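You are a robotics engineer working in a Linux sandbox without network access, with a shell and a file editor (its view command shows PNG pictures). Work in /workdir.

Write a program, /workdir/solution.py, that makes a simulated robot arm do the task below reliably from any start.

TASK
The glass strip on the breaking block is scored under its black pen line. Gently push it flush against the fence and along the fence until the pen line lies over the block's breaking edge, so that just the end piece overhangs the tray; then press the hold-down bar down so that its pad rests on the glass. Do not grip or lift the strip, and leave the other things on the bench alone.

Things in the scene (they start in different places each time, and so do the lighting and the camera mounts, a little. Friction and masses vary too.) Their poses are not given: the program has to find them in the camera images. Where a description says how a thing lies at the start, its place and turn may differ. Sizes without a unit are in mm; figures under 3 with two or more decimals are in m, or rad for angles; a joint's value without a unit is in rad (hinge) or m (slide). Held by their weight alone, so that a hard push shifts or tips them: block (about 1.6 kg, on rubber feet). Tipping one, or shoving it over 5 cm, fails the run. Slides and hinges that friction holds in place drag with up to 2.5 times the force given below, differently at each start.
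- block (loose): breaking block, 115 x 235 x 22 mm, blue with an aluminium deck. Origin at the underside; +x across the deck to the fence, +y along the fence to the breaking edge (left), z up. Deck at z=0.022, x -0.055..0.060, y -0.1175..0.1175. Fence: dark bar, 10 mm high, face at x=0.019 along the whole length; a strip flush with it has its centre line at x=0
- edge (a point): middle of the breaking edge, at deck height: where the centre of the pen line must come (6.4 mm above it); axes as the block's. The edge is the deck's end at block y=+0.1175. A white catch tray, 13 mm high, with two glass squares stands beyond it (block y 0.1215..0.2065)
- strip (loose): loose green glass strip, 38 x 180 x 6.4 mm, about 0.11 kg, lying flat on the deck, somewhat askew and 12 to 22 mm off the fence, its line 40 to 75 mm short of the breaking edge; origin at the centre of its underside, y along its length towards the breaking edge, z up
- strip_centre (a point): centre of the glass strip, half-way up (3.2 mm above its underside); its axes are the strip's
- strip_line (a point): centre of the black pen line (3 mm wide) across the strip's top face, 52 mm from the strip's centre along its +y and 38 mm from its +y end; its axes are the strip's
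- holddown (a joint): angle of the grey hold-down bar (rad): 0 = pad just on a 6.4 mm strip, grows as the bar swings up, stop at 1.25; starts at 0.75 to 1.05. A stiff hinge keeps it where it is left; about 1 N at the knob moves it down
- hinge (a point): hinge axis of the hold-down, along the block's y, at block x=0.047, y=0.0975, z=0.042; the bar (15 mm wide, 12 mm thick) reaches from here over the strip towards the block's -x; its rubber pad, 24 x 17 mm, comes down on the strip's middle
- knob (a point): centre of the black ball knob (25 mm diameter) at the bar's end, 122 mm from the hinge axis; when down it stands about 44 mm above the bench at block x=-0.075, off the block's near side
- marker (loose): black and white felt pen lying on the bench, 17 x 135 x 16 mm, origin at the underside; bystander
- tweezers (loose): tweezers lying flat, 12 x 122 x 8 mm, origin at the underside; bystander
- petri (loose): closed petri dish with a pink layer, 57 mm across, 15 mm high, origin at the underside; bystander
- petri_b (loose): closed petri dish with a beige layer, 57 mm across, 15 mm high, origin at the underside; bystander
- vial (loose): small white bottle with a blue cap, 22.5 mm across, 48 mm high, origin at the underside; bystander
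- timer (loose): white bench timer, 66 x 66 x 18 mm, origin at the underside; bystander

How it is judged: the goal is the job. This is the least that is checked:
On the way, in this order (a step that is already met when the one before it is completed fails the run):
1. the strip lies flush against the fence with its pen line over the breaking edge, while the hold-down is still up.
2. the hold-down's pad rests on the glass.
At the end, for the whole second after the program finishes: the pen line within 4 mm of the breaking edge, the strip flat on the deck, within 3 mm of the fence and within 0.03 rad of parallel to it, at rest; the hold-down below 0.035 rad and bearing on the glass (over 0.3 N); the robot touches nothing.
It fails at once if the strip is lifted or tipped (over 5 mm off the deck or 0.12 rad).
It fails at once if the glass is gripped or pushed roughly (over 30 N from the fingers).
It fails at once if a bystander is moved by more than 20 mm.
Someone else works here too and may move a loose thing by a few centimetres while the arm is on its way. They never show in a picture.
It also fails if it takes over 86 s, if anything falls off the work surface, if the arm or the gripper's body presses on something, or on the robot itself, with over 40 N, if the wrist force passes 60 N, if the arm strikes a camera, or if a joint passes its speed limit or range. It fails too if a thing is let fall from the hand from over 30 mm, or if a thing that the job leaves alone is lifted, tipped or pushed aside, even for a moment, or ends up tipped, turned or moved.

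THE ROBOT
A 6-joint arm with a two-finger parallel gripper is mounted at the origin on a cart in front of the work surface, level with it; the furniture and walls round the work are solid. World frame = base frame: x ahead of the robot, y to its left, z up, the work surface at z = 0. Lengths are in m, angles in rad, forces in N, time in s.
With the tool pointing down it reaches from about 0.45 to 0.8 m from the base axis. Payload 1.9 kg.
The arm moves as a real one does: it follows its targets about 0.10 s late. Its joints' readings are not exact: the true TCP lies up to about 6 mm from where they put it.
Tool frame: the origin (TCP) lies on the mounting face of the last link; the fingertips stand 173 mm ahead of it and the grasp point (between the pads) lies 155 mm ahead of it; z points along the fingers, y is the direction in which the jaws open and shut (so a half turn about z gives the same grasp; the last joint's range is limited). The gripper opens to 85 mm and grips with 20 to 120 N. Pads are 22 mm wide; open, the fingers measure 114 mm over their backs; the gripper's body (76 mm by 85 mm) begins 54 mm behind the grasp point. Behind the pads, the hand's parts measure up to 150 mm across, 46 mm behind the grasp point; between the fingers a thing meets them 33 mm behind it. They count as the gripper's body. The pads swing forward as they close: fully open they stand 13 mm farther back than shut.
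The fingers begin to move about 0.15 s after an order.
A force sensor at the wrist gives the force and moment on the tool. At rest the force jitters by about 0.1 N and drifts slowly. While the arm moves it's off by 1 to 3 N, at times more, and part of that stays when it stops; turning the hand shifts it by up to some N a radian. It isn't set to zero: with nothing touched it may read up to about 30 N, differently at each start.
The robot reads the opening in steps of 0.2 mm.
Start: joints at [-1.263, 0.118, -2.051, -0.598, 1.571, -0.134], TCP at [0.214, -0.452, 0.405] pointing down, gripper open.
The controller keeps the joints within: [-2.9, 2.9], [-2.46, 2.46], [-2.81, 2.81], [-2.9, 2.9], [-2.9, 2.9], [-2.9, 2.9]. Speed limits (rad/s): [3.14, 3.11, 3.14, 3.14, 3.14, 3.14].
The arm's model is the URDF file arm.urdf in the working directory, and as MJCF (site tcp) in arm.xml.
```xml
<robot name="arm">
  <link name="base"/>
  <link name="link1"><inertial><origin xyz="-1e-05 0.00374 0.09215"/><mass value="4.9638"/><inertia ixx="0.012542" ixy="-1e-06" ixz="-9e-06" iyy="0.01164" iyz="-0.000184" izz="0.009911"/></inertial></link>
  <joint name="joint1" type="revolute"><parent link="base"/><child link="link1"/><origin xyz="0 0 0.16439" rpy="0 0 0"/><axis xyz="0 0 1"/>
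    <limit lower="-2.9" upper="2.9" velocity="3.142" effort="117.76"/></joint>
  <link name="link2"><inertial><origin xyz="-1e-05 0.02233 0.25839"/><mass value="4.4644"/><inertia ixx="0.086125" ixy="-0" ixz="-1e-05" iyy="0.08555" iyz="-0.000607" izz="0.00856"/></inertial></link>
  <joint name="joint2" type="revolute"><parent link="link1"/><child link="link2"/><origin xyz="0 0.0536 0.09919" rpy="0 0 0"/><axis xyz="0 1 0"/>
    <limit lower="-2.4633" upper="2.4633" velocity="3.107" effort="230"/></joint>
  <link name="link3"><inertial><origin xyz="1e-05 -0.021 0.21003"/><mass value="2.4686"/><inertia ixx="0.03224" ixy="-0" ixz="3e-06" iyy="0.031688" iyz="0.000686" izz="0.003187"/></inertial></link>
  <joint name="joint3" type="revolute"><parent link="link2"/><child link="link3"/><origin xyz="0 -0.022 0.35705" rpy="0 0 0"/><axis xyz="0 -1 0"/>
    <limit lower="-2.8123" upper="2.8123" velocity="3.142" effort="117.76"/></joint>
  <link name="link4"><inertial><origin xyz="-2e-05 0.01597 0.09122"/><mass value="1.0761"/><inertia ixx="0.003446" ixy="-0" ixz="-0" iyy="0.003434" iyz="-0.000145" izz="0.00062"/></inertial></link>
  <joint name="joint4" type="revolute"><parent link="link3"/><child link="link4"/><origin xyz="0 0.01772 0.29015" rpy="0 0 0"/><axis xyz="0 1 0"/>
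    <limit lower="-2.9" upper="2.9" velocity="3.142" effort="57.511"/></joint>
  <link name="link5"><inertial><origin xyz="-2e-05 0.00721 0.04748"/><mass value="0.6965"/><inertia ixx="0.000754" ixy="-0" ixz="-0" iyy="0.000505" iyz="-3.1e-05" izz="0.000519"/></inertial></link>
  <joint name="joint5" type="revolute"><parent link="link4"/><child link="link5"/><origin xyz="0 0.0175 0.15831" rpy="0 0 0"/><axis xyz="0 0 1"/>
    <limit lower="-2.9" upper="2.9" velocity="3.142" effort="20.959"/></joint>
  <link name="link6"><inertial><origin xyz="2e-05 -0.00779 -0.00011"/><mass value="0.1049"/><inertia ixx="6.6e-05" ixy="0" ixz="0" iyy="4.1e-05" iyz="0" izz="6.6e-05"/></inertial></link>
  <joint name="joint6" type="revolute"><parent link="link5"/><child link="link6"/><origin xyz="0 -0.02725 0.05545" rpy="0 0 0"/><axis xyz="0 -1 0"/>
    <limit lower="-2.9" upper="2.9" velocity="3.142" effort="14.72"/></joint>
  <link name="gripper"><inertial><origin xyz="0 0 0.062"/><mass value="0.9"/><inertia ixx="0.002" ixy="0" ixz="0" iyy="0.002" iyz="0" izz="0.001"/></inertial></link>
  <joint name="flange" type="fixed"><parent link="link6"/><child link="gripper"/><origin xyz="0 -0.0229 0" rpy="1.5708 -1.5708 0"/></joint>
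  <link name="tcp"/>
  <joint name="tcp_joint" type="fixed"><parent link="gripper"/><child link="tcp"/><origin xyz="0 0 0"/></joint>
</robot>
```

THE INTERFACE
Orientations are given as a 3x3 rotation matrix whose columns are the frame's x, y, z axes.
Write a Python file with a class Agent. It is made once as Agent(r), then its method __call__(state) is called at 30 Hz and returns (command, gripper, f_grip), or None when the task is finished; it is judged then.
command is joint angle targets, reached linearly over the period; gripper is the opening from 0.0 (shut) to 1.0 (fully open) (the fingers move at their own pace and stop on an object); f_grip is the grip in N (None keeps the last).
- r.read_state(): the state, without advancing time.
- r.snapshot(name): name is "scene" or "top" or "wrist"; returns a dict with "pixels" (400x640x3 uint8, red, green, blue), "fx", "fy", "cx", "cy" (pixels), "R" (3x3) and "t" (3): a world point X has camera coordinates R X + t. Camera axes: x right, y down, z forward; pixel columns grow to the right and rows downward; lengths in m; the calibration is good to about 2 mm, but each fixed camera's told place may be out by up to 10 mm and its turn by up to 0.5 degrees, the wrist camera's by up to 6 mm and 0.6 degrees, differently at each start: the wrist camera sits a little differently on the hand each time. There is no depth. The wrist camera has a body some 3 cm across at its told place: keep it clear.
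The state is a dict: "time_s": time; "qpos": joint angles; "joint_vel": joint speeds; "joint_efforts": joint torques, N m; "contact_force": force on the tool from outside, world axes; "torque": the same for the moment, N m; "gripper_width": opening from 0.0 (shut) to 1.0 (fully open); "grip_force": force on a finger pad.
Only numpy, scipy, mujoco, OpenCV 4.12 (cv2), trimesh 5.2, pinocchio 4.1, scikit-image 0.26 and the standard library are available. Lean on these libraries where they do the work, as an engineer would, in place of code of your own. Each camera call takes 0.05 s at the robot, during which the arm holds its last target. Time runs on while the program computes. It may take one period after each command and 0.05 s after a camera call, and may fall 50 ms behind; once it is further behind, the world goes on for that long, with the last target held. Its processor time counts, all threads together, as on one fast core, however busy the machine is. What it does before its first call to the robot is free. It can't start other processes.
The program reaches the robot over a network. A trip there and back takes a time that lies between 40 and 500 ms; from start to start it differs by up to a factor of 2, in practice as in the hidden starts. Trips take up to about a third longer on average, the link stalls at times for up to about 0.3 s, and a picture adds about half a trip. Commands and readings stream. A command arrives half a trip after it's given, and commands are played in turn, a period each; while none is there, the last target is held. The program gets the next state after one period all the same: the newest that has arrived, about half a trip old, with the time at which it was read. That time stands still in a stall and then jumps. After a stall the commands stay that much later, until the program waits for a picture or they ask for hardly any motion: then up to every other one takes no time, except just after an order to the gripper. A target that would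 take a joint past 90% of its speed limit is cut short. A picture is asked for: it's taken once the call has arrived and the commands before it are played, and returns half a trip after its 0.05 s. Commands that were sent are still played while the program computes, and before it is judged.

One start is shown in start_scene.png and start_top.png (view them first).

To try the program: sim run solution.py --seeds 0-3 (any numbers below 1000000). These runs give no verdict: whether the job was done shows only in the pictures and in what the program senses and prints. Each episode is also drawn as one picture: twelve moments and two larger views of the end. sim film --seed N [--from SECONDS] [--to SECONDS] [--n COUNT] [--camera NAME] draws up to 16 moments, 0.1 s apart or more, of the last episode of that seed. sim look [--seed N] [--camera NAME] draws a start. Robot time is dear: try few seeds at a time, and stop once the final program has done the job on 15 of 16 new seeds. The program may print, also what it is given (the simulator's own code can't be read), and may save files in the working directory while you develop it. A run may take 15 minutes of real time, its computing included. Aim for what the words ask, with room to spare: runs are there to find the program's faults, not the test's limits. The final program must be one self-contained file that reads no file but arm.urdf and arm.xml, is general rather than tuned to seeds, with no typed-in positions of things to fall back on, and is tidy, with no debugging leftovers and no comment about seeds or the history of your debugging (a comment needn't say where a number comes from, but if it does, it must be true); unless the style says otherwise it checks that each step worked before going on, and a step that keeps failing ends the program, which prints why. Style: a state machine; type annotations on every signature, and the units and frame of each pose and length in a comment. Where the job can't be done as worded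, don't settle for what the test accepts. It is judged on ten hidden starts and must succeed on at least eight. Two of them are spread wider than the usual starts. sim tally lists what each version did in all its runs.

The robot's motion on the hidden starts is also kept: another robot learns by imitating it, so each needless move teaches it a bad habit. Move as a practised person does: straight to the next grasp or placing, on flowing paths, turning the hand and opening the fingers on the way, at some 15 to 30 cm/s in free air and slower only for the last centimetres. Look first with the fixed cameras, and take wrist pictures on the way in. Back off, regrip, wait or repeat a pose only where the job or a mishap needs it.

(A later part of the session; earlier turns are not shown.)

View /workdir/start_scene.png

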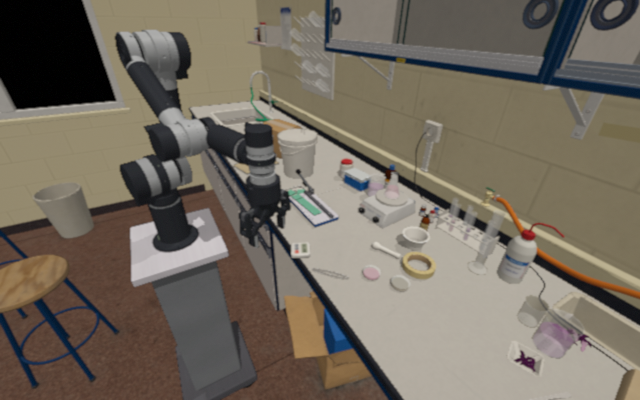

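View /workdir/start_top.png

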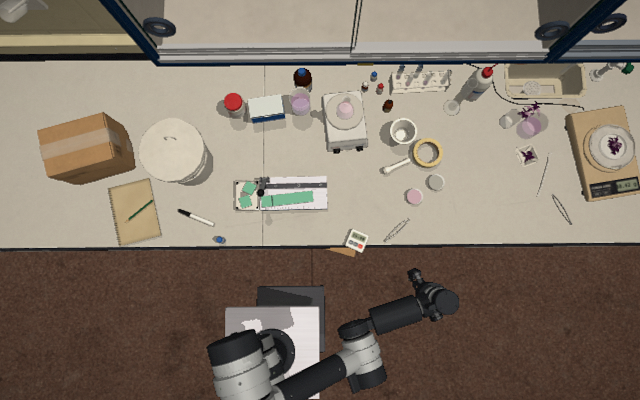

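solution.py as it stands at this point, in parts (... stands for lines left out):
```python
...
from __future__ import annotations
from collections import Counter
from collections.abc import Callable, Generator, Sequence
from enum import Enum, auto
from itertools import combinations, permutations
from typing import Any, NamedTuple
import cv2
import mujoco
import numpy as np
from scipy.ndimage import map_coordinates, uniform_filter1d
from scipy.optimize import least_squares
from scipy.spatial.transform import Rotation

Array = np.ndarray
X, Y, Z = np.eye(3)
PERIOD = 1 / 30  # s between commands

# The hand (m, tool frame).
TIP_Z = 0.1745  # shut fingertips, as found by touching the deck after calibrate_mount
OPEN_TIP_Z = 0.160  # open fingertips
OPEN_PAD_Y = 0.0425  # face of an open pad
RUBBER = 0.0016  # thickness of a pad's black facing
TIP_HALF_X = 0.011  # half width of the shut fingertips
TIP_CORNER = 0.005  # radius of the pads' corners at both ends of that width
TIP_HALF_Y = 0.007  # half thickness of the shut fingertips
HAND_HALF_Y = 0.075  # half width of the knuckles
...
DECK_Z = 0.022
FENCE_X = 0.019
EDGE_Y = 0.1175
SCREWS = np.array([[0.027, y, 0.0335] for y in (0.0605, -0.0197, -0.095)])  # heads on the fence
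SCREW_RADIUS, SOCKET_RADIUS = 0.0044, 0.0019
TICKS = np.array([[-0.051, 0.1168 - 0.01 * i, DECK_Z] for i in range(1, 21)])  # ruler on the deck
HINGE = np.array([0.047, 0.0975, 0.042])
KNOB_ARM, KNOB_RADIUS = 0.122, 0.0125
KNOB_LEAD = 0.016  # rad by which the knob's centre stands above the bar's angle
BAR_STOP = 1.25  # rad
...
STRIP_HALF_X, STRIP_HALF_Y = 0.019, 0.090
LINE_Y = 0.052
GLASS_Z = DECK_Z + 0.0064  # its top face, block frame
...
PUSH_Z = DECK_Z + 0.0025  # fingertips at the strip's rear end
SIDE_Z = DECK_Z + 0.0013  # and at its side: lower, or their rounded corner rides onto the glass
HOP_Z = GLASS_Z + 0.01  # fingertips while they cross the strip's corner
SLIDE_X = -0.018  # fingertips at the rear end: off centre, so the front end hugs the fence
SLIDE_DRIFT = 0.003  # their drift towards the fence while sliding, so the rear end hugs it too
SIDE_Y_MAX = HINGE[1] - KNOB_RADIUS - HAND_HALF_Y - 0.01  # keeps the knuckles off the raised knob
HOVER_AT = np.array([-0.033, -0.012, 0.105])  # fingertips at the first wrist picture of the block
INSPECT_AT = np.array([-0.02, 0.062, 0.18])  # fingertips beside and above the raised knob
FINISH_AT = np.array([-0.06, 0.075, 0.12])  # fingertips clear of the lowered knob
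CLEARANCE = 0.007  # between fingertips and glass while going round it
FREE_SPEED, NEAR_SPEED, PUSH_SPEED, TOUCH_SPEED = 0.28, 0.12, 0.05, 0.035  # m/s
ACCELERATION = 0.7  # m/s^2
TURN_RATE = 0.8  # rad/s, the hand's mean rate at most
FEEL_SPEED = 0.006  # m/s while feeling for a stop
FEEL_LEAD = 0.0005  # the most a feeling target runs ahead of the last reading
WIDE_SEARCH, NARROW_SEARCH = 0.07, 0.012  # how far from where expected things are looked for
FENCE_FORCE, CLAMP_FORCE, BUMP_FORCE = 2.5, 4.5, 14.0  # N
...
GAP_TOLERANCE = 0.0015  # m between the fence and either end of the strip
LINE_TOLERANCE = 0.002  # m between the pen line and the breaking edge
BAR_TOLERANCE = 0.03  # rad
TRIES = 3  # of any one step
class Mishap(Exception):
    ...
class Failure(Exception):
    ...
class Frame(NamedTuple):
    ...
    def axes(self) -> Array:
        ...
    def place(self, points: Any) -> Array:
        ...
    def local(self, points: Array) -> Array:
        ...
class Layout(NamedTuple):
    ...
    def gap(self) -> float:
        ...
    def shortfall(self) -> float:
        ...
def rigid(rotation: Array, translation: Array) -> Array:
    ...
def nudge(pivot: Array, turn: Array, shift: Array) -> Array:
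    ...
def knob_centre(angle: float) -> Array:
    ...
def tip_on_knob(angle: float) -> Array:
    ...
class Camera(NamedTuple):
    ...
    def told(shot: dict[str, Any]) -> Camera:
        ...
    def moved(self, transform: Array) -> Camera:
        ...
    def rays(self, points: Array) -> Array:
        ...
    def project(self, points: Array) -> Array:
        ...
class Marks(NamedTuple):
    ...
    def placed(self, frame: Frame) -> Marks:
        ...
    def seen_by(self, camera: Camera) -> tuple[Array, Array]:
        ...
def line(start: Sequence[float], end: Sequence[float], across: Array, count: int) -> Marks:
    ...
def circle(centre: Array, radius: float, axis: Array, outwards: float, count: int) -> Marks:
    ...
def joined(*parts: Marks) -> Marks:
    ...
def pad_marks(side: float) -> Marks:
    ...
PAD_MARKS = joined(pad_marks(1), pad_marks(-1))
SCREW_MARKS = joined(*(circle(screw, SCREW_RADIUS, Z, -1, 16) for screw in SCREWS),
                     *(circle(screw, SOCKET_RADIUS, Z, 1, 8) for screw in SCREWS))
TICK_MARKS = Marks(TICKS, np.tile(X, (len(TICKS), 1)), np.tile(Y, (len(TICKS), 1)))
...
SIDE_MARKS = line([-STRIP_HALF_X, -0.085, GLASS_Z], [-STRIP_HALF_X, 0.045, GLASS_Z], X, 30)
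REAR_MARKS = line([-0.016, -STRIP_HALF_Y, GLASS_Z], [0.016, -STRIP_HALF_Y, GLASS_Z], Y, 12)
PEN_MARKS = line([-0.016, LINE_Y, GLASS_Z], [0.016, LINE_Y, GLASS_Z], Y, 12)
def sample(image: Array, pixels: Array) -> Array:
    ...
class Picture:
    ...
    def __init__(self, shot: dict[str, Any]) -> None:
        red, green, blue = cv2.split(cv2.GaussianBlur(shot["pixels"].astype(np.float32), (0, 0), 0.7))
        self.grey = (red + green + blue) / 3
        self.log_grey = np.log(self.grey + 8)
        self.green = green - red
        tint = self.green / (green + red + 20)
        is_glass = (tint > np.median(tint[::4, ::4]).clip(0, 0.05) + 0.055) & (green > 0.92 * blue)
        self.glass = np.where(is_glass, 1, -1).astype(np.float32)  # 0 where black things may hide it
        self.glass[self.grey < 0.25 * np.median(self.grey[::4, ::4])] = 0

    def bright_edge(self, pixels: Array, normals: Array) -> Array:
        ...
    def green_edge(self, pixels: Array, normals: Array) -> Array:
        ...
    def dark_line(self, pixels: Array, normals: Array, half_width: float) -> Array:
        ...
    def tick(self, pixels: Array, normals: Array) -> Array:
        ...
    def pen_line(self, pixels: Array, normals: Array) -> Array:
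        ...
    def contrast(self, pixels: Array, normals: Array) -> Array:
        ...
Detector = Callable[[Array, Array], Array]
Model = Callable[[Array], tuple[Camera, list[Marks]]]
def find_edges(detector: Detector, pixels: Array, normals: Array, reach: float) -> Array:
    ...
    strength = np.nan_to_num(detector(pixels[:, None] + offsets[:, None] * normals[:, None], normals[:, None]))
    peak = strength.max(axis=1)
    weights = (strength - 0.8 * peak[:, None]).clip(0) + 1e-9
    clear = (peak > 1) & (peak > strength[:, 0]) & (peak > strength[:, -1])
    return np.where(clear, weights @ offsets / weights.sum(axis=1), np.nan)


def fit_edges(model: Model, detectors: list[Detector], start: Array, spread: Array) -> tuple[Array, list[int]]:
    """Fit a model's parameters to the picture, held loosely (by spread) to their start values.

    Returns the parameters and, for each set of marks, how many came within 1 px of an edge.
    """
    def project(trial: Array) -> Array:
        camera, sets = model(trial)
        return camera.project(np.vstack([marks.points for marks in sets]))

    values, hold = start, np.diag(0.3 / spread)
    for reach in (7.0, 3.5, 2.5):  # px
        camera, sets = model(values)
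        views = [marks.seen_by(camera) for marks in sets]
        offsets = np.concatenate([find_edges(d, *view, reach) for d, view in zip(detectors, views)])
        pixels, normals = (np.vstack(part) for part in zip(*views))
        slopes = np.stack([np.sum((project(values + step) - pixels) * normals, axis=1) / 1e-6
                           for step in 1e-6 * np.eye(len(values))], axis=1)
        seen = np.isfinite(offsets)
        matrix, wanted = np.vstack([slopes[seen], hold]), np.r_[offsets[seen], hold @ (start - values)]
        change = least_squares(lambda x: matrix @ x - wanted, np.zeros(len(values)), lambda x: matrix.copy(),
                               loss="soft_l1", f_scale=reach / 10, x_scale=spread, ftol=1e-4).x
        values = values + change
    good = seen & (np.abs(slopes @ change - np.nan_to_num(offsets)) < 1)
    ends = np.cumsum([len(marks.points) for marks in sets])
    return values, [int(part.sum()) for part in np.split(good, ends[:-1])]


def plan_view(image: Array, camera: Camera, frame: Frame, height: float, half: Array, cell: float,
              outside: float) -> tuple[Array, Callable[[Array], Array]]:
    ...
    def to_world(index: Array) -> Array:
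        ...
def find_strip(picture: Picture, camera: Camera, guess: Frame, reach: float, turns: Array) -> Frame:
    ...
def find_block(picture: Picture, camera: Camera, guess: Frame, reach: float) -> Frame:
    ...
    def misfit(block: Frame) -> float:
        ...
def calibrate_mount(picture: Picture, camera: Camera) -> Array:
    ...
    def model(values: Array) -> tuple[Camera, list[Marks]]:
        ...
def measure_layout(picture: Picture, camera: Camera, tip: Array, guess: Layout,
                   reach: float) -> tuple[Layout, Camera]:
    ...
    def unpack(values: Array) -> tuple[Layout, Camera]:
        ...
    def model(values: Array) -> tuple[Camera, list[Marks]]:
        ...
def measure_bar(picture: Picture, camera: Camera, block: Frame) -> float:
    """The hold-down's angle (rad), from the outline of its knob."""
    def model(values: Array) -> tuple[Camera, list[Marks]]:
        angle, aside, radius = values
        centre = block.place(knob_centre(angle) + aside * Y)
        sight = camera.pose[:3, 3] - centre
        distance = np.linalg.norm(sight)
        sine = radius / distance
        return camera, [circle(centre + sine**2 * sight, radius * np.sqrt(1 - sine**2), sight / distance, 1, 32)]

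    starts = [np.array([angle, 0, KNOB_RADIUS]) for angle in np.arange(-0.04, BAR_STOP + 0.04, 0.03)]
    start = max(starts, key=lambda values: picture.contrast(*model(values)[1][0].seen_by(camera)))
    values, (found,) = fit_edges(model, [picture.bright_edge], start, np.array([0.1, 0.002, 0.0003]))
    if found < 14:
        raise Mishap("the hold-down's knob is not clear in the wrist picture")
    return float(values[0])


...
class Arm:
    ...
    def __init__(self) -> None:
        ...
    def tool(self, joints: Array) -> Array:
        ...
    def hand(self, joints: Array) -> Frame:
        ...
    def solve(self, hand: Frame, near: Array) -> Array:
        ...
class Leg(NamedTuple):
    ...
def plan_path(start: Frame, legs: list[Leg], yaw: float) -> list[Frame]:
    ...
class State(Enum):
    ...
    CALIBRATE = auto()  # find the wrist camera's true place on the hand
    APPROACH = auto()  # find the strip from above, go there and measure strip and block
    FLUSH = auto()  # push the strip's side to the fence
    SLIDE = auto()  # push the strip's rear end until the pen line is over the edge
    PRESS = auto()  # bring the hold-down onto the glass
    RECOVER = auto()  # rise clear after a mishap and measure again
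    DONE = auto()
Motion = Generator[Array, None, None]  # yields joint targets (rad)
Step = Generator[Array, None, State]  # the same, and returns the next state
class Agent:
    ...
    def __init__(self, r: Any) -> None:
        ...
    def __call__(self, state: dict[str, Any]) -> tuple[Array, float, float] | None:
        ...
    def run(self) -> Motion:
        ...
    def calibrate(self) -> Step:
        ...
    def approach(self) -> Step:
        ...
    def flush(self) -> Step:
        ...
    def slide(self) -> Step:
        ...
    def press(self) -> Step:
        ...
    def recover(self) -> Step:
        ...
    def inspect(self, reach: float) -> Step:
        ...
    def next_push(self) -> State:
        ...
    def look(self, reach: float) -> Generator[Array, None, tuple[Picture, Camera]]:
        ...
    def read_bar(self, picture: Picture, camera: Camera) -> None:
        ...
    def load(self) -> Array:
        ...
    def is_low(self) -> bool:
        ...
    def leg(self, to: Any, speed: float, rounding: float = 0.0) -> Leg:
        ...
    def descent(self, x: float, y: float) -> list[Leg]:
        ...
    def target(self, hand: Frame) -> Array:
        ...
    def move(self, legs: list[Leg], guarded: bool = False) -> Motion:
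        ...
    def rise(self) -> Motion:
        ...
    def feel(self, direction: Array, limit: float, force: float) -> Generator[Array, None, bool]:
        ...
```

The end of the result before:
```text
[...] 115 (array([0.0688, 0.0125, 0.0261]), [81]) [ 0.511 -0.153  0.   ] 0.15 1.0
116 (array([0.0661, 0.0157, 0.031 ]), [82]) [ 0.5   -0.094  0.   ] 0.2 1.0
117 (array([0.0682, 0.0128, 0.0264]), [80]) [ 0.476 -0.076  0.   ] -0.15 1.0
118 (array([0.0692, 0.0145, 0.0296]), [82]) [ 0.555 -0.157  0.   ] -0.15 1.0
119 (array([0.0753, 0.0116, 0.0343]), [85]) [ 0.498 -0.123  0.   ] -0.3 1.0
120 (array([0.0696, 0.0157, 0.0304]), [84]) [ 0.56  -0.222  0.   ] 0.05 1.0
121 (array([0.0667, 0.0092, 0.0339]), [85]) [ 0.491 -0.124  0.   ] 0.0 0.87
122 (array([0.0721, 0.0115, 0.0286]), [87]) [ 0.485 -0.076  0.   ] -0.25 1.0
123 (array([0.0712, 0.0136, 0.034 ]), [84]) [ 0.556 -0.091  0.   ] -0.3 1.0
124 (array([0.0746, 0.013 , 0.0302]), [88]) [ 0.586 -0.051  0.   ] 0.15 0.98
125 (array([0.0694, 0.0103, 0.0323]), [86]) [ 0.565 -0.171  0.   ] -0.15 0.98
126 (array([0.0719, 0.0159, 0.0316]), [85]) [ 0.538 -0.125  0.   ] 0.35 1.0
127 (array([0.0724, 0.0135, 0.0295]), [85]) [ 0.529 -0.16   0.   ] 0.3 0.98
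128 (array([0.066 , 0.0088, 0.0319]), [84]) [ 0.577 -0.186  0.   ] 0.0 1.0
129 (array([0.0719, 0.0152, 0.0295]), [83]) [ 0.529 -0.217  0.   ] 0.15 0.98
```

```bash
cd /workdir; cat > dev/tint.py <<'E'
import pickle,glob,sys,numpy as np
sys.path.insert(0,'.')
from solution import *
pics,log=pickle.load(open('dev/data/run_22454.pkl','rb')); T=[]
def m(t,g):
    im=t['pixels'].astype(float); r,gr,b=im.transpose(2,0,1); tint=(gr-r)/(gr+r+20); px=Camera.told(t).project(g)
    return 'strip %.3f thr %.3f g/b %.2f'%(np.nanmedian(sample(tint,px)),np.median(tint).clip(0,.05)+.055,np.nanmedian(sample(gr/(b+1),px)))
G=np.array([[x,y,GLASS_Z] for x in np.linspace(-.015,.015,6) for y in np.linspace(-.085,.085,30)])
for s in range(100,130):
    t=dict(pics[1][1],pixels=cv2.imread(f'dev/data/top_{s}.png')[...,::-1].copy())
    f=find_strip(Picture(t),Camera.told(t),Frame(.6*X,0),.32,np.arange(-.8,.81,.05)); print(s,m(t,f.place(G)))
for f in glob.glob('dev/data/run_[0-9]*[0-9].pkl'):
    p,l=pickle.load(open(f,'rb')); t=p[1][1]; s=find_strip(Picture(t),Camera.told(t),Frame(.6*X,0),.32,np.arange(-.8,.81,.05))
    print(f,m(t,s.place(G)),'| wrist',m(p[-1][1],Frame(*l[-1][3]).place(G+[0,.0655,0])))
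arm=Arm(); q=p[-1][5]
for r in np.arange(.45,.3,-.005):
    try: q=arm.solve(Frame(np.array([r,0,.055]),0.2),q)
    except Failure: print('limit',r); break
E
python dev/tint.py
```

```text
100 strip 0.133 thr 0.055 g/b 1.23
101 strip 0.171 thr 0.055 g/b 1.20
102 strip 0.148 thr 0.055 g/b 1.17
103 strip 0.178 thr 0.055 g/b 1.19
104 strip 0.171 thr 0.055 g/b 1.20
105 strip 0.137 thr 0.055 g/b 1.14
106 strip 0.194 thr 0.055 g/b 1.22
107 strip 0.179 thr 0.055 g/b 1.21
108 strip 0.179 thr 0.055 g/b 1.21
109 strip 0.170 thr 0.055 g/b 1.20
110 strip 0.191 thr 0.055 g/b 1.27
111 strip 0.177 thr 0.055 g/b 1.29
112 strip 0.179 thr 0.055 g/b 1.23
113 strip 0.129 thr 0.055 g/b 1.13
114 strip 0.102 thr 0.055 g/b 1.08
115 strip 0.175 thr 0.055 g/b 1.19
116 strip 0.145 thr 0.055 g/b 1.22
117 strip 0.195 thr 0.055 g/b 1.23
118 strip 0.186 thr 0.055 g/b 1.22
119 strip 0.146 thr 0.055 g/b 1.14
120 strip 0.138 thr 0.055 g/b 1.11
121 strip 0.173 thr 0.055 g/b 1.19
122 strip 0.143 thr 0.055 g/b 1.21
123 strip 0.190 thr 0.055 g/b 1.25
124 strip 0.165 thr 0.055 g/b 1.23
125 strip 0.139 thr 0.055 g/b 1.26
126 strip 0.182 thr 0.055 g/b 1.23
127 strip 0.169 thr 0.055 g/b 1.18
128 strip 0.189 thr 0.055 g/b 1.21
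129 strip 0.157 thr 0.055 g/b 1.21
dev/data/run_46654.pkl strip 0.172 thr 0.055 g/b 1.23 | wrist strip 0.141 thr 0.055 g/b 1.19
dev/data/run_48857.pkl strip 0.152 thr 0.055 g/b 1.18 | wrist strip 0.142 thr 0.055 g/b 1.16
dev/data/run_2650.pkl strip 0.121 thr 0.055 g/b 1.10 | wrist strip 0.160 thr 0.055 g/b 1.18
dev/data/run_23187.pkl strip 0.184 thr 0.055 g/b 1.21 | wrist strip 0.151 thr 0.055 g/b 1.18
dev/data/run_25382.pkl strip 0.177 thr 0.055 g/b 1.22 | wrist strip 0.145 thr 0.055 g/b 1.18
dev/data/run_44090.pkl strip 0.129 thr 0.055 g/b 1.28 | wrist strip 0.142 thr 0.055 g/b 1.25
dev/data/run_8173.pkl strip 0.167 thr 0.055 g/b 1.20 | wrist strip 0.150 thr 0.055 g/b 1.18
dev/data/run_27845.pkl strip 0.121 thr 0.055 g/b 1.23 | wrist strip 0.121 thr 0.055 g/b 1.22
dev/data/run_40029.pkl strip 0.116 thr 0.055 g/b 1.13 | wrist strip 0.124 thr 0.055 g/b 1.13
dev/data/run_445.2429_322.5919.pkl strip 0.155 thr 0.055 g/b 1.18 | wrist strip 0.139 thr 0.055 g/b 1.17
dev/data/run_12112.pkl strip 0.156 thr 0.055 g/b 1.17 | wrist strip 0.141 thr 0.060 g/b 1.14
dev/data/run_40392.pkl strip 0.142 thr 0.055 g/b 1.17 | wrist strip 0.147 thr 0.055 g/b 1.18
dev/data/run_22454.pkl strip 0.143 thr 0.055 g/b 1.22 | wrist strip 0.133 thr 0.055 g/b 1.22
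limit 0.3449999999999999
```

```bash
cd /workdir; cat > /tmp/ed.py <<'E'
s=open('solution.py').read()
def rep(a,b):
    global s
    assert s.count(a)==1,a
    s=s.replace(a,b)
rep(".clip(0, 0.05) + 0.055",".clip(-0.015, 0.05) + 0.055")
rep('''        change = least_squares(lambda x: matrix @ x - wanted, np.zeros(len(values)), lambda x: matrix.copy(),
                               loss="soft_l1", f_scale=reach / 10, x_scale=spread, ftol=1e-4).x
''','''        change = solve_robustly(matrix, wanted, spread, reach / 10)
''')
rep('''def fit_edges(''','''def solve_robustly(matrix: Array, wanted: Array, spread: Array, noise: float) -> Array:
    """Least squares solution, of about this spread, that discounts rows missing by over the noise."""
    def residuals(x: Array) -> Array:
        return matrix @ x - wanted

    def jacobian(_: Array) -> Array:
        return matrix.copy()

    return least_squares(residuals, np.zeros(len(spread)), jacobian, loss="soft_l1", f_scale=noise,
                         x_scale=spread, ftol=1e-4).x


def fit_edges(''')
rep('''    start = max(starts, key=lambda values: picture.contrast(*model(values)[1][0].seen_by(camera)))
''','''    start = starts[np.argmax([picture.contrast(*model(values)[1][0].seen_by(camera)) for values in starts])]
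''')
rep("TIP_Z = 0.1745  # shut fingertips, as found by touching the deck after calibrate_mount","TIP_Z = 0.1745  # shut fingertips: where they touch, in the tool frame that the pads' picture gives")
open('solution.py','w').write(s)
E
python /tmp/ed.py; awk 'length>115' solution.py; cat solution.py
```

```text
        yield from self.move([self.leg(tip_on_knob(0) + 0.02 * Z, NEAR_SPEED, 0.01), self.leg(FINISH_AT, FREE_SPEED)])
"""Seat a scored glass strip on the breaking block and clamp it with the hold-down.

The shut fingertips do all the work: they push the strip's side to the fence, push its rear end
along the fence, and then ride the hold-down's knob down its arc.

Lengths are in m, angles in rad, forces in N and times in s, unless a comment says px.  Frames:
  world  the arm's base as its joint readings have it, z up
  tool   origin at the TCP, z along the fingers, y along the jaws, x towards the wrist camera
  block  origin at the block's underside, x across to the fence, y along it to the breaking edge
  strip  origin under the strip's centre, y along the strip towards the pen line
"""
from __future__ import annotations

from collections import Counter
from collections.abc import Callable, Generator, Sequence
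from enum import Enum, auto
from itertools import combinations, permutations
from typing import Any, NamedTuple

import cv2
import mujoco
import numpy as np
from scipy.ndimage import map_coordinates, uniform_filter1d
from scipy.optimize import least_squares
from scipy.spatial.transform import Rotation

Array = np.ndarray
X, Y, Z = np.eye(3)
PERIOD = 1 / 30  # s between commands

# The hand (m, tool frame).
TIP_Z = 0.1745  # shut fingertips: where they touch, in the tool frame that the pads' picture gives
OPEN_TIP_Z = 0.160  # open fingertips
OPEN_PAD_Y = 0.0425  # face of an open pad
RUBBER = 0.0016  # thickness of a pad's black facing
TIP_HALF_X = 0.011  # half width of the shut fingertips
TIP_CORNER = 0.005  # radius of the pads' corners at both ends of that width
TIP_HALF_Y = 0.007  # half thickness of the shut fingertips
HAND_HALF_Y = 0.075  # half width of the knuckles

# The block (m, block frame).
DECK_Z = 0.022
FENCE_X = 0.019
EDGE_Y = 0.1175
SCREWS = np.array([[0.027, y, 0.0335] for y in (0.0605, -0.0197, -0.095)])  # heads on the fence
SCREW_RADIUS, SOCKET_RADIUS = 0.0044, 0.0019
TICKS = np.array([[-0.051, 0.1168 - 0.01 * i, DECK_Z] for i in range(1, 21)])  # ruler on the deck
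HINGE = np.array([0.047, 0.0975, 0.042])
KNOB_ARM, KNOB_RADIUS = 0.122, 0.0125
KNOB_LEAD = 0.016  # rad by which the knob's centre stands above the bar's angle
BAR_STOP = 1.25  # rad

# The strip (m, strip frame).
STRIP_HALF_X, STRIP_HALF_Y = 0.019, 0.090
LINE_Y = 0.052
GLASS_Z = DECK_Z + 0.0064  # its top face, block frame

# How the job is done (m, block frame).
PUSH_Z = DECK_Z + 0.0025  # fingertips at the strip's rear end
SIDE_Z = DECK_Z + 0.0013  # and at its side: lower, or their rounded corner rides onto the glass
HOP_Z = GLASS_Z + 0.01  # fingertips while they cross the strip's corner
SLIDE_X = -0.018  # fingertips at the rear end: off centre, so the front end hugs the fence
SLIDE_DRIFT = 0.003  # their drift towards the fence while sliding, so the rear end hugs it too
SIDE_Y_MAX = HINGE[1] - KNOB_RADIUS - HAND_HALF_Y - 0.01  # keeps the knuckles off the raised knob
HOVER_AT = np.array([-0.033, -0.012, 0.105])  # fingertips at the first wrist picture of the block
INSPECT_AT = np.array([-0.02, 0.062, 0.18])  # fingertips beside and above the raised knob
FINISH_AT = np.array([-0.06, 0.075, 0.12])  # fingertips clear of the lowered knob
CLEARANCE = 0.007  # between fingertips and glass while going round it
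FREE_SPEED, NEAR_SPEED, PUSH_SPEED, TOUCH_SPEED = 0.28, 0.12, 0.05, 0.035  # m/s
ACCELERATION = 0.7  # m/s^2
TURN_RATE = 0.8  # rad/s, the hand's mean rate at most
FEEL_SPEED = 0.006  # m/s while feeling for a stop
FEEL_LEAD = 0.0005  # the most a feeling target runs ahead of the last reading
WIDE_SEARCH, NARROW_SEARCH = 0.07, 0.012  # how far from where expected things are looked for
FENCE_FORCE, CLAMP_FORCE, BUMP_FORCE = 2.5, 4.5, 14.0  # N

# What counts as done.
GAP_TOLERANCE = 0.0015  # m between the fence and either end of the strip
LINE_TOLERANCE = 0.002  # m between the pen line and the breaking edge
BAR_TOLERANCE = 0.03  # rad
TRIES = 3  # of any one step


class Mishap(Exception):
    """Something went wrong that a fresh look may put right."""


class Failure(Exception):
    """The job cannot be finished."""


# ---------------------------------------------------------------------------------- geometry

class Frame(NamedTuple):
    """A level frame in a parent frame: origin (m) and yaw (rad)."""

    origin: Array
    yaw: float

    @property
    def axes(self) -> Array:
        """Columns: this frame's axes in the parent frame."""
        c, s = np.cos(self.yaw), np.sin(self.yaw)
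        return np.array([[c, -s, 0.0], [s, c, 0.0], [0.0, 0.0, 1.0]])

    def place(self, points: Any) -> Array:
        """Points (m) from this frame into the parent frame."""
        return np.asarray(points) @ self.axes.T + self.origin

    def local(self, points: Array) -> Array:
        """Points (m) from the parent frame into this frame."""
        return (points - self.origin) @ self.axes


class Layout(NamedTuple):
    """Where the work lies."""

    block: Frame  # in the world frame
    strip: Frame  # in the block frame

    @property
    def gap(self) -> float:
        """Widest gap (m) between the strip and the fence."""
        corners = self.strip.place([[STRIP_HALF_X, y, 0] for y in (-STRIP_HALF_Y, STRIP_HALF_Y)])
        return float(FENCE_X - corners[:, 0].min())

    @property
    def shortfall(self) -> float:
        """How far (m) the pen line is short of the breaking edge."""
        return float(EDGE_Y - self.strip.place(LINE_Y * Y)[1])


def rigid(rotation: Array, translation: Array) -> Array:
    """4x4 transform from a rotation matrix and a translation (m)."""
    return np.vstack([np.c_[rotation, translation], [0, 0, 0, 1]])


def nudge(pivot: Array, turn: Array, shift: Array) -> Array:
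    """4x4 transform: a rotation vector (rad) about the pivot (m), then a shift (m)."""
    rotation = cv2.Rodrigues(np.asarray(turn, float))[0]
    return rigid(rotation, pivot - rotation @ pivot + shift)


def knob_centre(angle: float) -> Array:
    """Centre of the knob (m, block frame) at a hold-down angle (rad)."""
    return HINGE + KNOB_ARM * (np.sin(angle + KNOB_LEAD) * Z - np.cos(angle + KNOB_LEAD) * X)


def tip_on_knob(angle: float) -> Array:
    """Fingertips (m, block frame) resting on the knob at a hold-down angle (rad).

    Pressing a steep bar from straight above would wedge it, so they start behind the ball, on their
    rounded corner, and come over its top as the bar levels out.
    """
    behind = 0.002 + 0.017 * angle
    round_corner = max(0.0, behind - (TIP_HALF_X - TIP_CORNER))
    above = np.sqrt((KNOB_RADIUS + TIP_CORNER)**2 - round_corner**2) - TIP_CORNER
    return knob_centre(angle) + behind * X + above * Z


# ------------------------------------------------------------------------------------ vision

class Camera(NamedTuple):
    """A pinhole camera."""

    matrix: Array  # 3x3 intrinsics, px
    pose: Array  # 4x4, camera frame to the frame that points are given in (m)

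    @staticmethod
    def told(shot: dict[str, Any]) -> Camera:
        """The camera of a snapshot, as told, in the world frame."""
        matrix = np.array([[shot["fx"], 0, shot["cx"]], [0, shot["fy"], shot["cy"]], [0, 0, 1]])
        return Camera(matrix, np.linalg.inv(rigid(shot["R"], shot["t"])))

    def moved(self, transform: Array) -> Camera:
        """This camera carried by a 4x4 transform (m)."""
        return Camera(self.matrix, transform @ self.pose)

    def rays(self, points: Array) -> Array:
        """Homogeneous pixel coordinates of points (m)."""
        return (points - self.pose[:3, 3]) @ self.pose[:3, :3] @ self.matrix.T

    def project(self, points: Array) -> Array:
        """Pixel coordinates (px) of points (m)."""
        rays = self.rays(points)
        return rays[..., :2] / rays[..., 2:]


class Marks(NamedTuple):
    """Points on the edges of a model, all in one frame."""

    points: Array  # m
    along: Array  # unit vectors along the edge
    across: Array  # unit vectors to the side on which the picture's value is higher

    def placed(self, frame: Frame) -> Marks:
        """These marks, given in the frame, in its parent."""
        return Marks(frame.place(self.points), self.along @ frame.axes.T, self.across @ frame.axes.T)

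    def seen_by(self, camera: Camera) -> tuple[Array, Array]:
        """Each mark's pixel (px) and the edge's unit normal there."""
        pixels = camera.project(self.points)
        normals = (camera.project(self.points + 1e-4 * self.along) - pixels)[:, ::-1] * [-1, 1]
        side = np.sum(normals * (camera.project(self.points + 1e-4 * self.across) - pixels), axis=1)
        return pixels, normals * (np.sign(side) / np.linalg.norm(normals, axis=1))[:, None]


def line(start: Sequence[float], end: Sequence[float], across: Array, count: int) -> Marks:
    """Marks on a straight edge between two points (m)."""
    along = np.subtract(end, start) / np.linalg.norm(np.subtract(end, start))
    return Marks(np.linspace(start, end, count), np.tile(along, (count, 1)), np.tile(across, (count, 1)))


def circle(centre: Array, radius: float, axis: Array, outwards: float, count: int) -> Marks:
    """Marks on a circle (m) round a unit axis; outwards is +1 if the outside is brighter, else -1."""
    first = np.cross(Y, axis) / np.linalg.norm(np.cross(Y, axis))
    angles = np.linspace(0, 2 * np.pi, count, endpoint=False)[:, None]
    spokes = np.cos(angles) * first + np.sin(angles) * np.cross(axis, first)
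    return Marks(centre + radius * spokes, np.cross(axis, spokes), outwards * spokes)


def joined(*parts: Marks) -> Marks:
    """Several sets of marks as one."""
    return Marks(*(np.vstack(field) for field in zip(*parts)))


def pad_marks(side: float) -> Marks:
    """Outline of one open pad's black facing (tool frame); side is the sign of its y."""
    face, back, tip = side * OPEN_PAD_Y, side * (OPEN_PAD_Y + RUBBER), OPEN_TIP_Z
    return joined(
        line([TIP_HALF_X, back, tip - 0.032], [TIP_HALF_X, back, tip - 0.005], side * Y, 20),
        line([-0.006, face, tip], [0.006, face, tip], Z, 14),
        line([-0.0107, face, tip - 0.02], [-0.0107, face, tip - 0.007], -X, 10))


PAD_MARKS = joined(pad_marks(1), pad_marks(-1))
SCREW_MARKS = joined(*(circle(screw, SCREW_RADIUS, Z, -1, 16) for screw in SCREWS),
                     *(circle(screw, SOCKET_RADIUS, Z, 1, 8) for screw in SCREWS))
TICK_MARKS = Marks(TICKS, np.tile(X, (len(TICKS), 1)), np.tile(Y, (len(TICKS), 1)))
# The wrist camera sees the strip's near side and rear end as clean top edges (strip frame).
SIDE_MARKS = line([-STRIP_HALF_X, -0.085, GLASS_Z], [-STRIP_HALF_X, 0.045, GLASS_Z], X, 30)
REAR_MARKS = line([-0.016, -STRIP_HALF_Y, GLASS_Z], [0.016, -STRIP_HALF_Y, GLASS_Z], Y, 12)
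PEN_MARKS = line([-0.016, LINE_Y, GLASS_Z], [0.016, LINE_Y, GLASS_Z], Y, 12)


def sample(image: Array, pixels: Array) -> Array:
    """Values of an image at pixel coordinates (px); NaN outside it."""
    return map_coordinates(image, [pixels[..., 1], pixels[..., 0]], order=1, cval=np.nan)


class Picture:
    """The channels of one snapshot that the searches use."""

    def __init__(self, shot: dict[str, Any]) -> None:
        red, green, blue = cv2.split(cv2.GaussianBlur(shot["pixels"].astype(np.float32), (0, 0), 0.7))
        self.grey = (red + green + blue) / 3
        self.log_grey = np.log(self.grey + 8)
        self.green = green - red
        tint = self.green / (green + red + 20)
        is_glass = (tint > np.median(tint[::4, ::4]).clip(-0.015, 0.05) + 0.055) & (green > 0.92 * blue)
        self.glass = np.where(is_glass, 1, -1).astype(np.float32)  # 0 where black things may hide it
        self.glass[self.grey < 0.25 * np.median(self.grey[::4, ::4])] = 0

    def bright_edge(self, pixels: Array, normals: Array) -> Array:
        """Strength of a dark-to-bright edge at pixels (px); 1 is just clear."""
        return (sample(self.grey, pixels + 0.7 * normals) - sample(self.grey, pixels - 0.7 * normals)) / 4

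    def green_edge(self, pixels: Array, normals: Array) -> Array:
        """Strength of an edge into green at pixels (px); 1 is just clear."""
        return (sample(self.green, pixels + 0.7 * normals) - sample(self.green, pixels - 0.7 * normals)) / 4

    def dark_line(self, pixels: Array, normals: Array, half_width: float) -> Array:
        """Strength of a dark line of about this half width (px) at pixels (px); 1 is just clear."""
        left, middle, right = (sample(self.grey, pixels + k * half_width * normals) for k in (-1, 0, 1))
        return ((left + right) / 2 - middle) / 4

    def tick(self, pixels: Array, normals: Array) -> Array:
        """Strength of a ruler tick at pixels (px)."""
        return self.dark_line(pixels, normals, 2.0)

    def pen_line(self, pixels: Array, normals: Array) -> Array:
        """Strength of the pen line at pixels (px)."""
        return self.dark_line(pixels, normals, 5.0) / 4

    def contrast(self, pixels: Array, normals: Array) -> Array:
        """Mean dark-to-bright contrast over outlines whose marks (px) lie on the last axis but one."""
        step = sample(self.log_grey, pixels + 3 * normals) - sample(self.log_grey, pixels - 3 * normals)
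        return np.nan_to_num(step).clip(-0.7, 0.7).mean(axis=-1)


Detector = Callable[[Array, Array], Array]
Model = Callable[[Array], tuple[Camera, list[Marks]]]


def find_edges(detector: Detector, pixels: Array, normals: Array, reach: float) -> Array:
    """Offset (px) along each normal to the strongest edge within reach (px); NaN if there is none."""
    offsets = np.arange(-reach, reach + 0.01, 0.25)
    strength = np.nan_to_num(detector(pixels[:, None] + offsets[:, None] * normals[:, None], normals[:, None]))
    peak = strength.max(axis=1)
    weights = (strength - 0.8 * peak[:, None]).clip(0) + 1e-9
    clear = (peak > 1) & (peak > strength[:, 0]) & (peak > strength[:, -1])
    return np.where(clear, weights @ offsets / weights.sum(axis=1), np.nan)


def solve_robustly(matrix: Array, wanted: Array, spread: Array, noise: float) -> Array:
    """Least squares solution, of about this spread, that discounts rows missing by over the noise."""
    def residuals(x: Array) -> Array:
        return matrix @ x - wanted

    def jacobian(_: Array) -> Array:
        return matrix.copy()

    return least_squares(residuals, np.zeros(len(spread)), jacobian, loss="soft_l1", f_scale=noise,
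                         x_scale=spread, ftol=1e-4).x


def fit_edges(model: Model, detectors: list[Detector], start: Array, spread: Array) -> tuple[Array, list[int]]:
    """Fit a model's parameters to the picture, held loosely (by spread) to their start values.

    Returns the parameters and, for each set of marks, how many came within 1 px of an edge.
    """
    def project(trial: Array) -> Array:
        camera, sets = model(trial)
        return camera.project(np.vstack([marks.points for marks in sets]))

    values, hold = start, np.diag(0.3 / spread)
< truncated lines 328-507 >
...oco.mj_jacSite(self.model, self.data, jacobian[:3], jacobian[3:], 0)
            joints += np.linalg.solve(jacobian.T @ jacobian + 1e-6 * np.eye(6), jacobian.T @ error)
        raise Failure(f"the arm cannot reach {hand.origin.round(3)}")


class Leg(NamedTuple):
    """One straight stretch of a fingertip path."""

    to: Array  # m, world frame
    speed: float  # m/s
    rounding: float = 0.0  # m before and after its end over which it bends into the next leg


def plan_path(start: Frame, legs: list[Leg], yaw: float) -> list[Frame]:
    """Hand poses (world frame), one a period, from rest along the legs to rest.

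    The hand turns to the yaw (rad) during the first leg.
    """
    corners = np.array([start.origin, *(leg.to for leg in legs)])
    lengths = np.linalg.norm(np.diff(corners, axis=0), axis=1) + 1e-9
    headings = np.diff(corners, axis=0) / lengths[:, None]
    paces = [leg.speed for leg in legs]
    paces[0] = min(paces[0], TURN_RATE * lengths[0] / (abs(yaw - start.yaw) + 1e-12))
    points, speeds = [corners[0]], [paces[0]]
    for i, leg in enumerate(legs[:-1]):
        cut = min(leg.rounding, lengths[i] / 2, lengths[i + 1] / 2)
        for u in np.linspace(0, 1, 17):
            points.append(leg.to + cut * (u**2 * headings[i + 1] - (1 - u)**2 * headings[i]))
            speeds.append(paces[i] if u < 0.5 else paces[i + 1])
    points, speeds = np.array([*points, corners[-1]]), np.array([*speeds, paces[-1]])

    knots = np.r_[0, np.cumsum(np.linalg.norm(np.diff(points, axis=0), axis=1) + 1e-9)]
    way, step = np.linspace(0, knots[-1], int(knots[-1] / 0.0005) + 5, retstep=True)
    dense = np.stack([np.interp(way, knots, axis) for axis in points.T], axis=1)
    bend = np.linalg.norm(np.diff(dense, 2, axis=0), axis=1) / step**2
    bend = uniform_filter1d(np.pad(bend, 1), 7) + 1e-6
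    square = np.minimum(speeds[np.searchsorted(knots, way).clip(0, len(knots) - 1)]**2, ACCELERATION / bend)
    square[[0, -1]] = 0
    gain = 2 * ACCELERATION * way
    square = np.minimum.accumulate(square - gain) + gain
    square = np.minimum.accumulate((square + gain)[::-1])[::-1] - gain
    pace = np.sqrt(square.clip(0))
    times = np.r_[0, np.cumsum(2 * step / (pace[1:] + pace[:-1]))]

    ticks = PERIOD * np.arange(-1, times[-1] / PERIOD + 3)
    covered = uniform_filter1d(np.interp(ticks, times, way), 5, mode="nearest")
    turned = (covered / min(lengths[0], knots[-1])).clip(0, 1)
    yaws = start.yaw + (yaw - start.yaw) * turned**2 * (3 - 2 * turned)
    tips = np.stack([np.interp(covered, way, axis) for axis in dense.T], axis=1)
    return [Frame(tip, heading) for tip, heading in zip(tips, yaws)]


# ------------------------------------------------------------------------------ state machine

class State(Enum):
    """The steps of the job."""

    CALIBRATE = auto()  # find the wrist camera's true place on the hand
    APPROACH = auto()  # find the strip from above, go there and measure strip and block
    FLUSH = auto()  # push the strip's side to the fence
    SLIDE = auto()  # push the strip's rear end until the pen line is over the edge
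    PRESS = auto()  # bring the hold-down onto the glass
    RECOVER = auto()  # rise clear after a mishap and measure again
    DONE = auto()


Motion = Generator[Array, None, None]  # yields joint targets (rad)
Step = Generator[Array, None, State]  # the same, and returns the next state


class Agent:
    """Runs the state machine, one joint target per call."""

    def __init__(self, r: Any) -> None:
        cv2.setNumThreads(1)
        self.robot = r
        self.arm = Arm()
        self.reading = r.read_state()
        self.joints = np.array(self.reading["qpos"], float)  # last target, rad
        self.hand = self.arm.hand(self.joints)  # last target, world frame
        self.opening = 1.0
        self.mount_fix = np.eye(4)  # true wrist camera in the told one's frame, m
        self.rest_force = np.zeros(3)  # N, world frame: the wrist's reading with nothing touched
        self.layout: Layout | None = None
        self.bar: float | None = None  # hold-down angle, rad
        self.program = self.run()

    def __call__(self, state: dict[str, Any]) -> tuple[Array, float, float] | None:
        self.reading = state
        joints = next(self.program, None)
        return None if joints is None else (joints, self.opening, 20.0)

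    def run(self) -> Motion:
        """Go from state to state until the job is done or a step keeps failing."""
        steps = {State.CALIBRATE: self.calibrate, State.APPROACH: self.approach, State.FLUSH: self.flush,
                 State.SLIDE: self.slide, State.PRESS: self.press, State.RECOVER: self.recover}
        tries: Counter[State] = Counter()
        state, trouble = State.CALIBRATE, "its check was not met"
        try:
            while state is not State.DONE:
                tries[state] += 1
                if tries[state] > TRIES:
                    raise Failure(f"{state.name} was tried {TRIES} times: {trouble}")
                try:
                    state = yield from steps[state]()
                except Mishap as mishap:
                    trouble = str(mishap)
                    print(f"{state.name}: {trouble}")
                    if self.layout is not None:
                        state = State.RECOVER
            print("Done.")
        except Failure as failure:
            print(f"Failed: {failure}")
            yield from self.rise()

    # States.

    def calibrate(self) -> Step:
        """Find where the wrist camera really sits, from the open pads in its picture."""
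        shot = self.robot.snapshot("wrist")
        told = Camera.told(shot).moved(np.linalg.inv(self.arm.tool(self.joints)))
        self.mount_fix = np.linalg.inv(told.pose) @ calibrate_mount(Picture(shot), told)
        yield self.joints
        return State.APPROACH

    def approach(self) -> Step:
        """Find the strip with the top camera, go over it and measure it with the wrist camera."""
        shot = self.robot.snapshot("top")
        workspace = Frame(0.6 * X, 0.0)  # middle of the arm's reach, world frame
        strip = find_strip(Picture(shot), Camera.told(shot), workspace, 0.32, np.arange(-0.8, 0.81, 0.05))
        on_block = Frame(np.array([-0.017, 0.008, 0.0]), 0.0)  # middle of the strip's stated start
        self.layout = Layout(Frame(strip.place(-on_block.origin), strip.yaw), on_block)
        self.opening = 0.0
        yield from self.move([self.leg(HOVER_AT, FREE_SPEED)])
        yield from self.look(WIDE_SEARCH)
        return self.next_push()

    def flush(self) -> Step:
        """Push the strip's near side, as close to its middle as the knob allows, to the fence."""
        strip = self.layout.strip
        y = min(strip.origin[1], SIDE_Y_MAX)
        side_x = strip.origin[0] - STRIP_HALF_X - (y - strip.origin[1]) * np.tan(strip.yaw)
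        start_x, flush_x = side_x - TIP_HALF_X - CLEARANCE, FENCE_X - 2 * STRIP_HALF_X - TIP_HALF_X
        legs = [self.leg([flush_x - 0.001, y, SIDE_Z], TOUCH_SPEED)]
        if not self.is_low():
            touch_x = min(start_x + CLEARANCE, flush_x - 0.002)
            legs = [*self.descent(start_x, y), self.leg([touch_x, y, SIDE_Z], TOUCH_SPEED, 0.002), *legs]
        yield from self.move(legs, guarded=True)
        yield from self.feel(self.layout.block.axes @ X, 0.003, FENCE_FORCE)
        yield from self.look(NARROW_SEARCH)
        return self.next_push()

    def slide(self) -> Step:
        """Push the strip's rear end along the fence, then check from beside the knob."""
        rear_y = self.layout.strip.origin[1] - STRIP_HALF_Y - TIP_HALF_Y
        start_y, end_y = rear_y - CLEARANCE, rear_y + max(self.layout.shortfall, 0)
        slow_y = max(rear_y, end_y - 0.003)
        if self.is_low():
            x, y, _ = self.layout.block.local(self.hand.origin)
            legs = [self.leg([x - CLEARANCE, y - 0.004, GLASS_Z + 0.003], 1.5 * PUSH_SPEED, 0.005),
                    self.leg([x - CLEARANCE, y - 0.03, HOP_Z], FREE_SPEED, 0.015),
                    self.leg([SLIDE_X, start_y - 0.002, HOP_Z], FREE_SPEED, 0.012),
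                    self.leg([SLIDE_X, start_y, PUSH_Z], TOUCH_SPEED, 0.003)]
        else:
            legs = self.descent(SLIDE_X, start_y)
        yield from self.move([*legs, self.leg([SLIDE_X, rear_y, PUSH_Z], TOUCH_SPEED, 0.002),
                              self.leg([SLIDE_X + SLIDE_DRIFT, slow_y, PUSH_Z], PUSH_SPEED, 0.001),
                              self.leg([SLIDE_X + SLIDE_DRIFT, end_y, PUSH_Z], TOUCH_SPEED / 2)], guarded=True)
        yield from self.move([self.leg([SLIDE_X + SLIDE_DRIFT, end_y - 0.009, PUSH_Z + 0.009], PUSH_SPEED, 0.006),
                              self.leg([SLIDE_X + SLIDE_DRIFT, end_y - 0.009, 0.09], FREE_SPEED, 0.04),
                              self.leg(INSPECT_AT, FREE_SPEED)])
        return (yield from self.inspect(NARROW_SEARCH))

    def press(self) -> Step:
        """Ride the knob down its arc, press the pad home, let go and check the result."""
        angles = np.linspace(self.bar, 0, 16)
        above = tip_on_knob(self.bar + 0.06) + 0.005 * Z
        legs = [self.leg(above, FREE_SPEED, 0.02), self.leg(tip_on_knob(self.bar), PUSH_SPEED, 0.004)]
        legs += [self.leg(tip_on_knob(a), NEAR_SPEED if a > 0.05 else PUSH_SPEED, 0.004) for a in angles[1:]]
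        yield from self.move(legs, guarded=True)
        pressed = yield from self.feel(-Z, 0.007, CLAMP_FORCE)
        yield from self.move([self.leg(tip_on_knob(0) + 0.02 * Z, NEAR_SPEED, 0.01), self.leg(FINISH_AT, FREE_SPEED)])
        self.read_bar(*(yield from self.look(NARROW_SEARCH)))
        if not pressed or self.bar > BAR_TOLERANCE:
            raise Mishap("the hold-down did not come to bear on the glass")
        if self.layout.gap > 1.5 * GAP_TOLERANCE or abs(self.layout.shortfall) > 1.5 * LINE_TOLERANCE:
            raise Failure("the strip shifted under the hold-down")
        return State.DONE

    def recover(self) -> Step:
        """Rise clear of the work and measure everything again."""
        yield from self.rise()
        yield from self.move([self.leg(INSPECT_AT, FREE_SPEED)])
        return (yield from self.inspect(WIDE_SEARCH))

    # Decisions.

    def inspect(self, reach: float) -> Step:
        """Measure the strip, within reach (m) of where expected; if it is seated, the hold-down too."""
        picture, camera = yield from self.look(reach)
        if self.layout.gap > GAP_TOLERANCE or abs(self.layout.shortfall) > LINE_TOLERANCE:
            return self.next_push()
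        self.read_bar(picture, camera)
        return State.PRESS

    def next_push(self) -> State:
        """The push that the strip needs next."""
        if self.bar is not None:
            raise Failure("the strip is out of place and the hold-down has already been moved")
        if self.layout.shortfall < -LINE_TOLERANCE:
            raise Failure("the pen line is past the breaking edge")
        return State.FLUSH if self.layout.gap > GAP_TOLERANCE else State.SLIDE

    # Sensing.

    def look(self, reach: float) -> Generator[Array, None, tuple[Picture, Camera]]:
        """Update the layout from a wrist picture, searching within reach (m) of where expected."""
        for _ in range(2):
            yield self.joints
        shot = self.robot.snapshot("wrist")
        picture, told = Picture(shot), Camera.told(shot)
        camera = Camera(told.matrix, told.pose @ self.mount_fix)
        if not self.is_low():
            self.rest_force = np.array(self.robot.read_state()["contact_force"])
        self.layout, camera = measure_layout(picture, camera, self.hand.origin, self.layout, reach)
        print(f"{self.reading['time_s']:4.1f} s: strip {1e3 * self.layout.gap:.1f} mm off the fence, "
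              f"pen line {1e3 * self.layout.shortfall:.1f} mm short of the edge")
        return picture, camera

    def read_bar(self, picture: Picture, camera: Camera) -> None:
        """Update the hold-down's angle from a wrist picture."""
        self.bar = measure_bar(picture, camera, self.layout.block)
        print(f"{self.reading['time_s']:4.1f} s: hold-down at {self.bar:.3f} rad")

    def load(self) -> Array:
        """Force (N, world frame) on the fingers."""
        return self.reading["contact_force"] - self.rest_force

    def is_low(self) -> bool:
        """Whether the fingertips are down beside the glass."""
        return bool(self.layout.block.local(self.hand.origin)[2] < GLASS_Z)

    # Moving.

    def leg(self, to: Any, speed: float, rounding: float = 0.0) -> Leg:
        """A leg to a point (m, block frame), at a speed (m/s), with its corner rounded (m)."""
        return Leg(self.layout.block.place(to), speed, rounding)

    def descent(self, x: float, y: float) -> list[Leg]:
        """Legs that bring the fingertips down to pushing height at x, y (m, block frame)."""
        return [self.leg([x, y, PUSH_Z + 0.025], FREE_SPEED, 0.015),
                self.leg([x, y, PUSH_Z + 0.008], 1.5 * PUSH_SPEED, 0.002),
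                self.leg([x, y, PUSH_Z], TOUCH_SPEED, 0.003)]

    def target(self, hand: Frame) -> Array:
        """Make this hand pose (world frame) the target; returns its joint angles (rad)."""
        self.joints, self.hand = self.arm.solve(hand, self.joints), hand
        return self.joints

    def move(self, legs: list[Leg], guarded: bool = False) -> Motion:
        """Follow the legs with the hand square to the block; if guarded, stop at a bump."""
        for hand in plan_path(self.hand, legs, self.layout.block.yaw):
            if guarded and np.linalg.norm(self.load()) > BUMP_FORCE:
                raise Mishap("the fingers met something unexpected")
            yield self.target(hand)

    def rise(self) -> Motion:
        """Lift the fingertips straight up until they are above the raised knob."""
        height = INSPECT_AT[2] - self.hand.origin[2]
        if height > 0.01:
            for hand in plan_path(self.hand, [Leg(self.hand.origin + height * Z, FREE_SPEED)], self.hand.yaw):
                yield self.target(hand)

    def feel(self, direction: Array, limit: float, force: float) -> Generator[Array, None, bool]:
        """Creep along a unit direction (world frame), up to limit (m), until a force (N) resists.

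        The target stays just ahead of the newest reading, which bounds the force however late the
        readings are.  Returns whether the force was met.
        """
        start, ahead = self.hand, 0.0
        for _ in range(round(8 / PERIOD)):
            reached = (self.arm.hand(self.reading["qpos"]).origin - start.origin) @ direction
            if reached > -FEEL_LEAD and -self.load() @ direction > force:
                return True
            if reached > limit:
                break
            ahead = max(ahead, min(ahead + FEEL_SPEED * PERIOD, max(reached, 0) + FEEL_LEAD))
            yield self.target(Frame(start.origin + ahead * direction, start.yaw))
        return False
```

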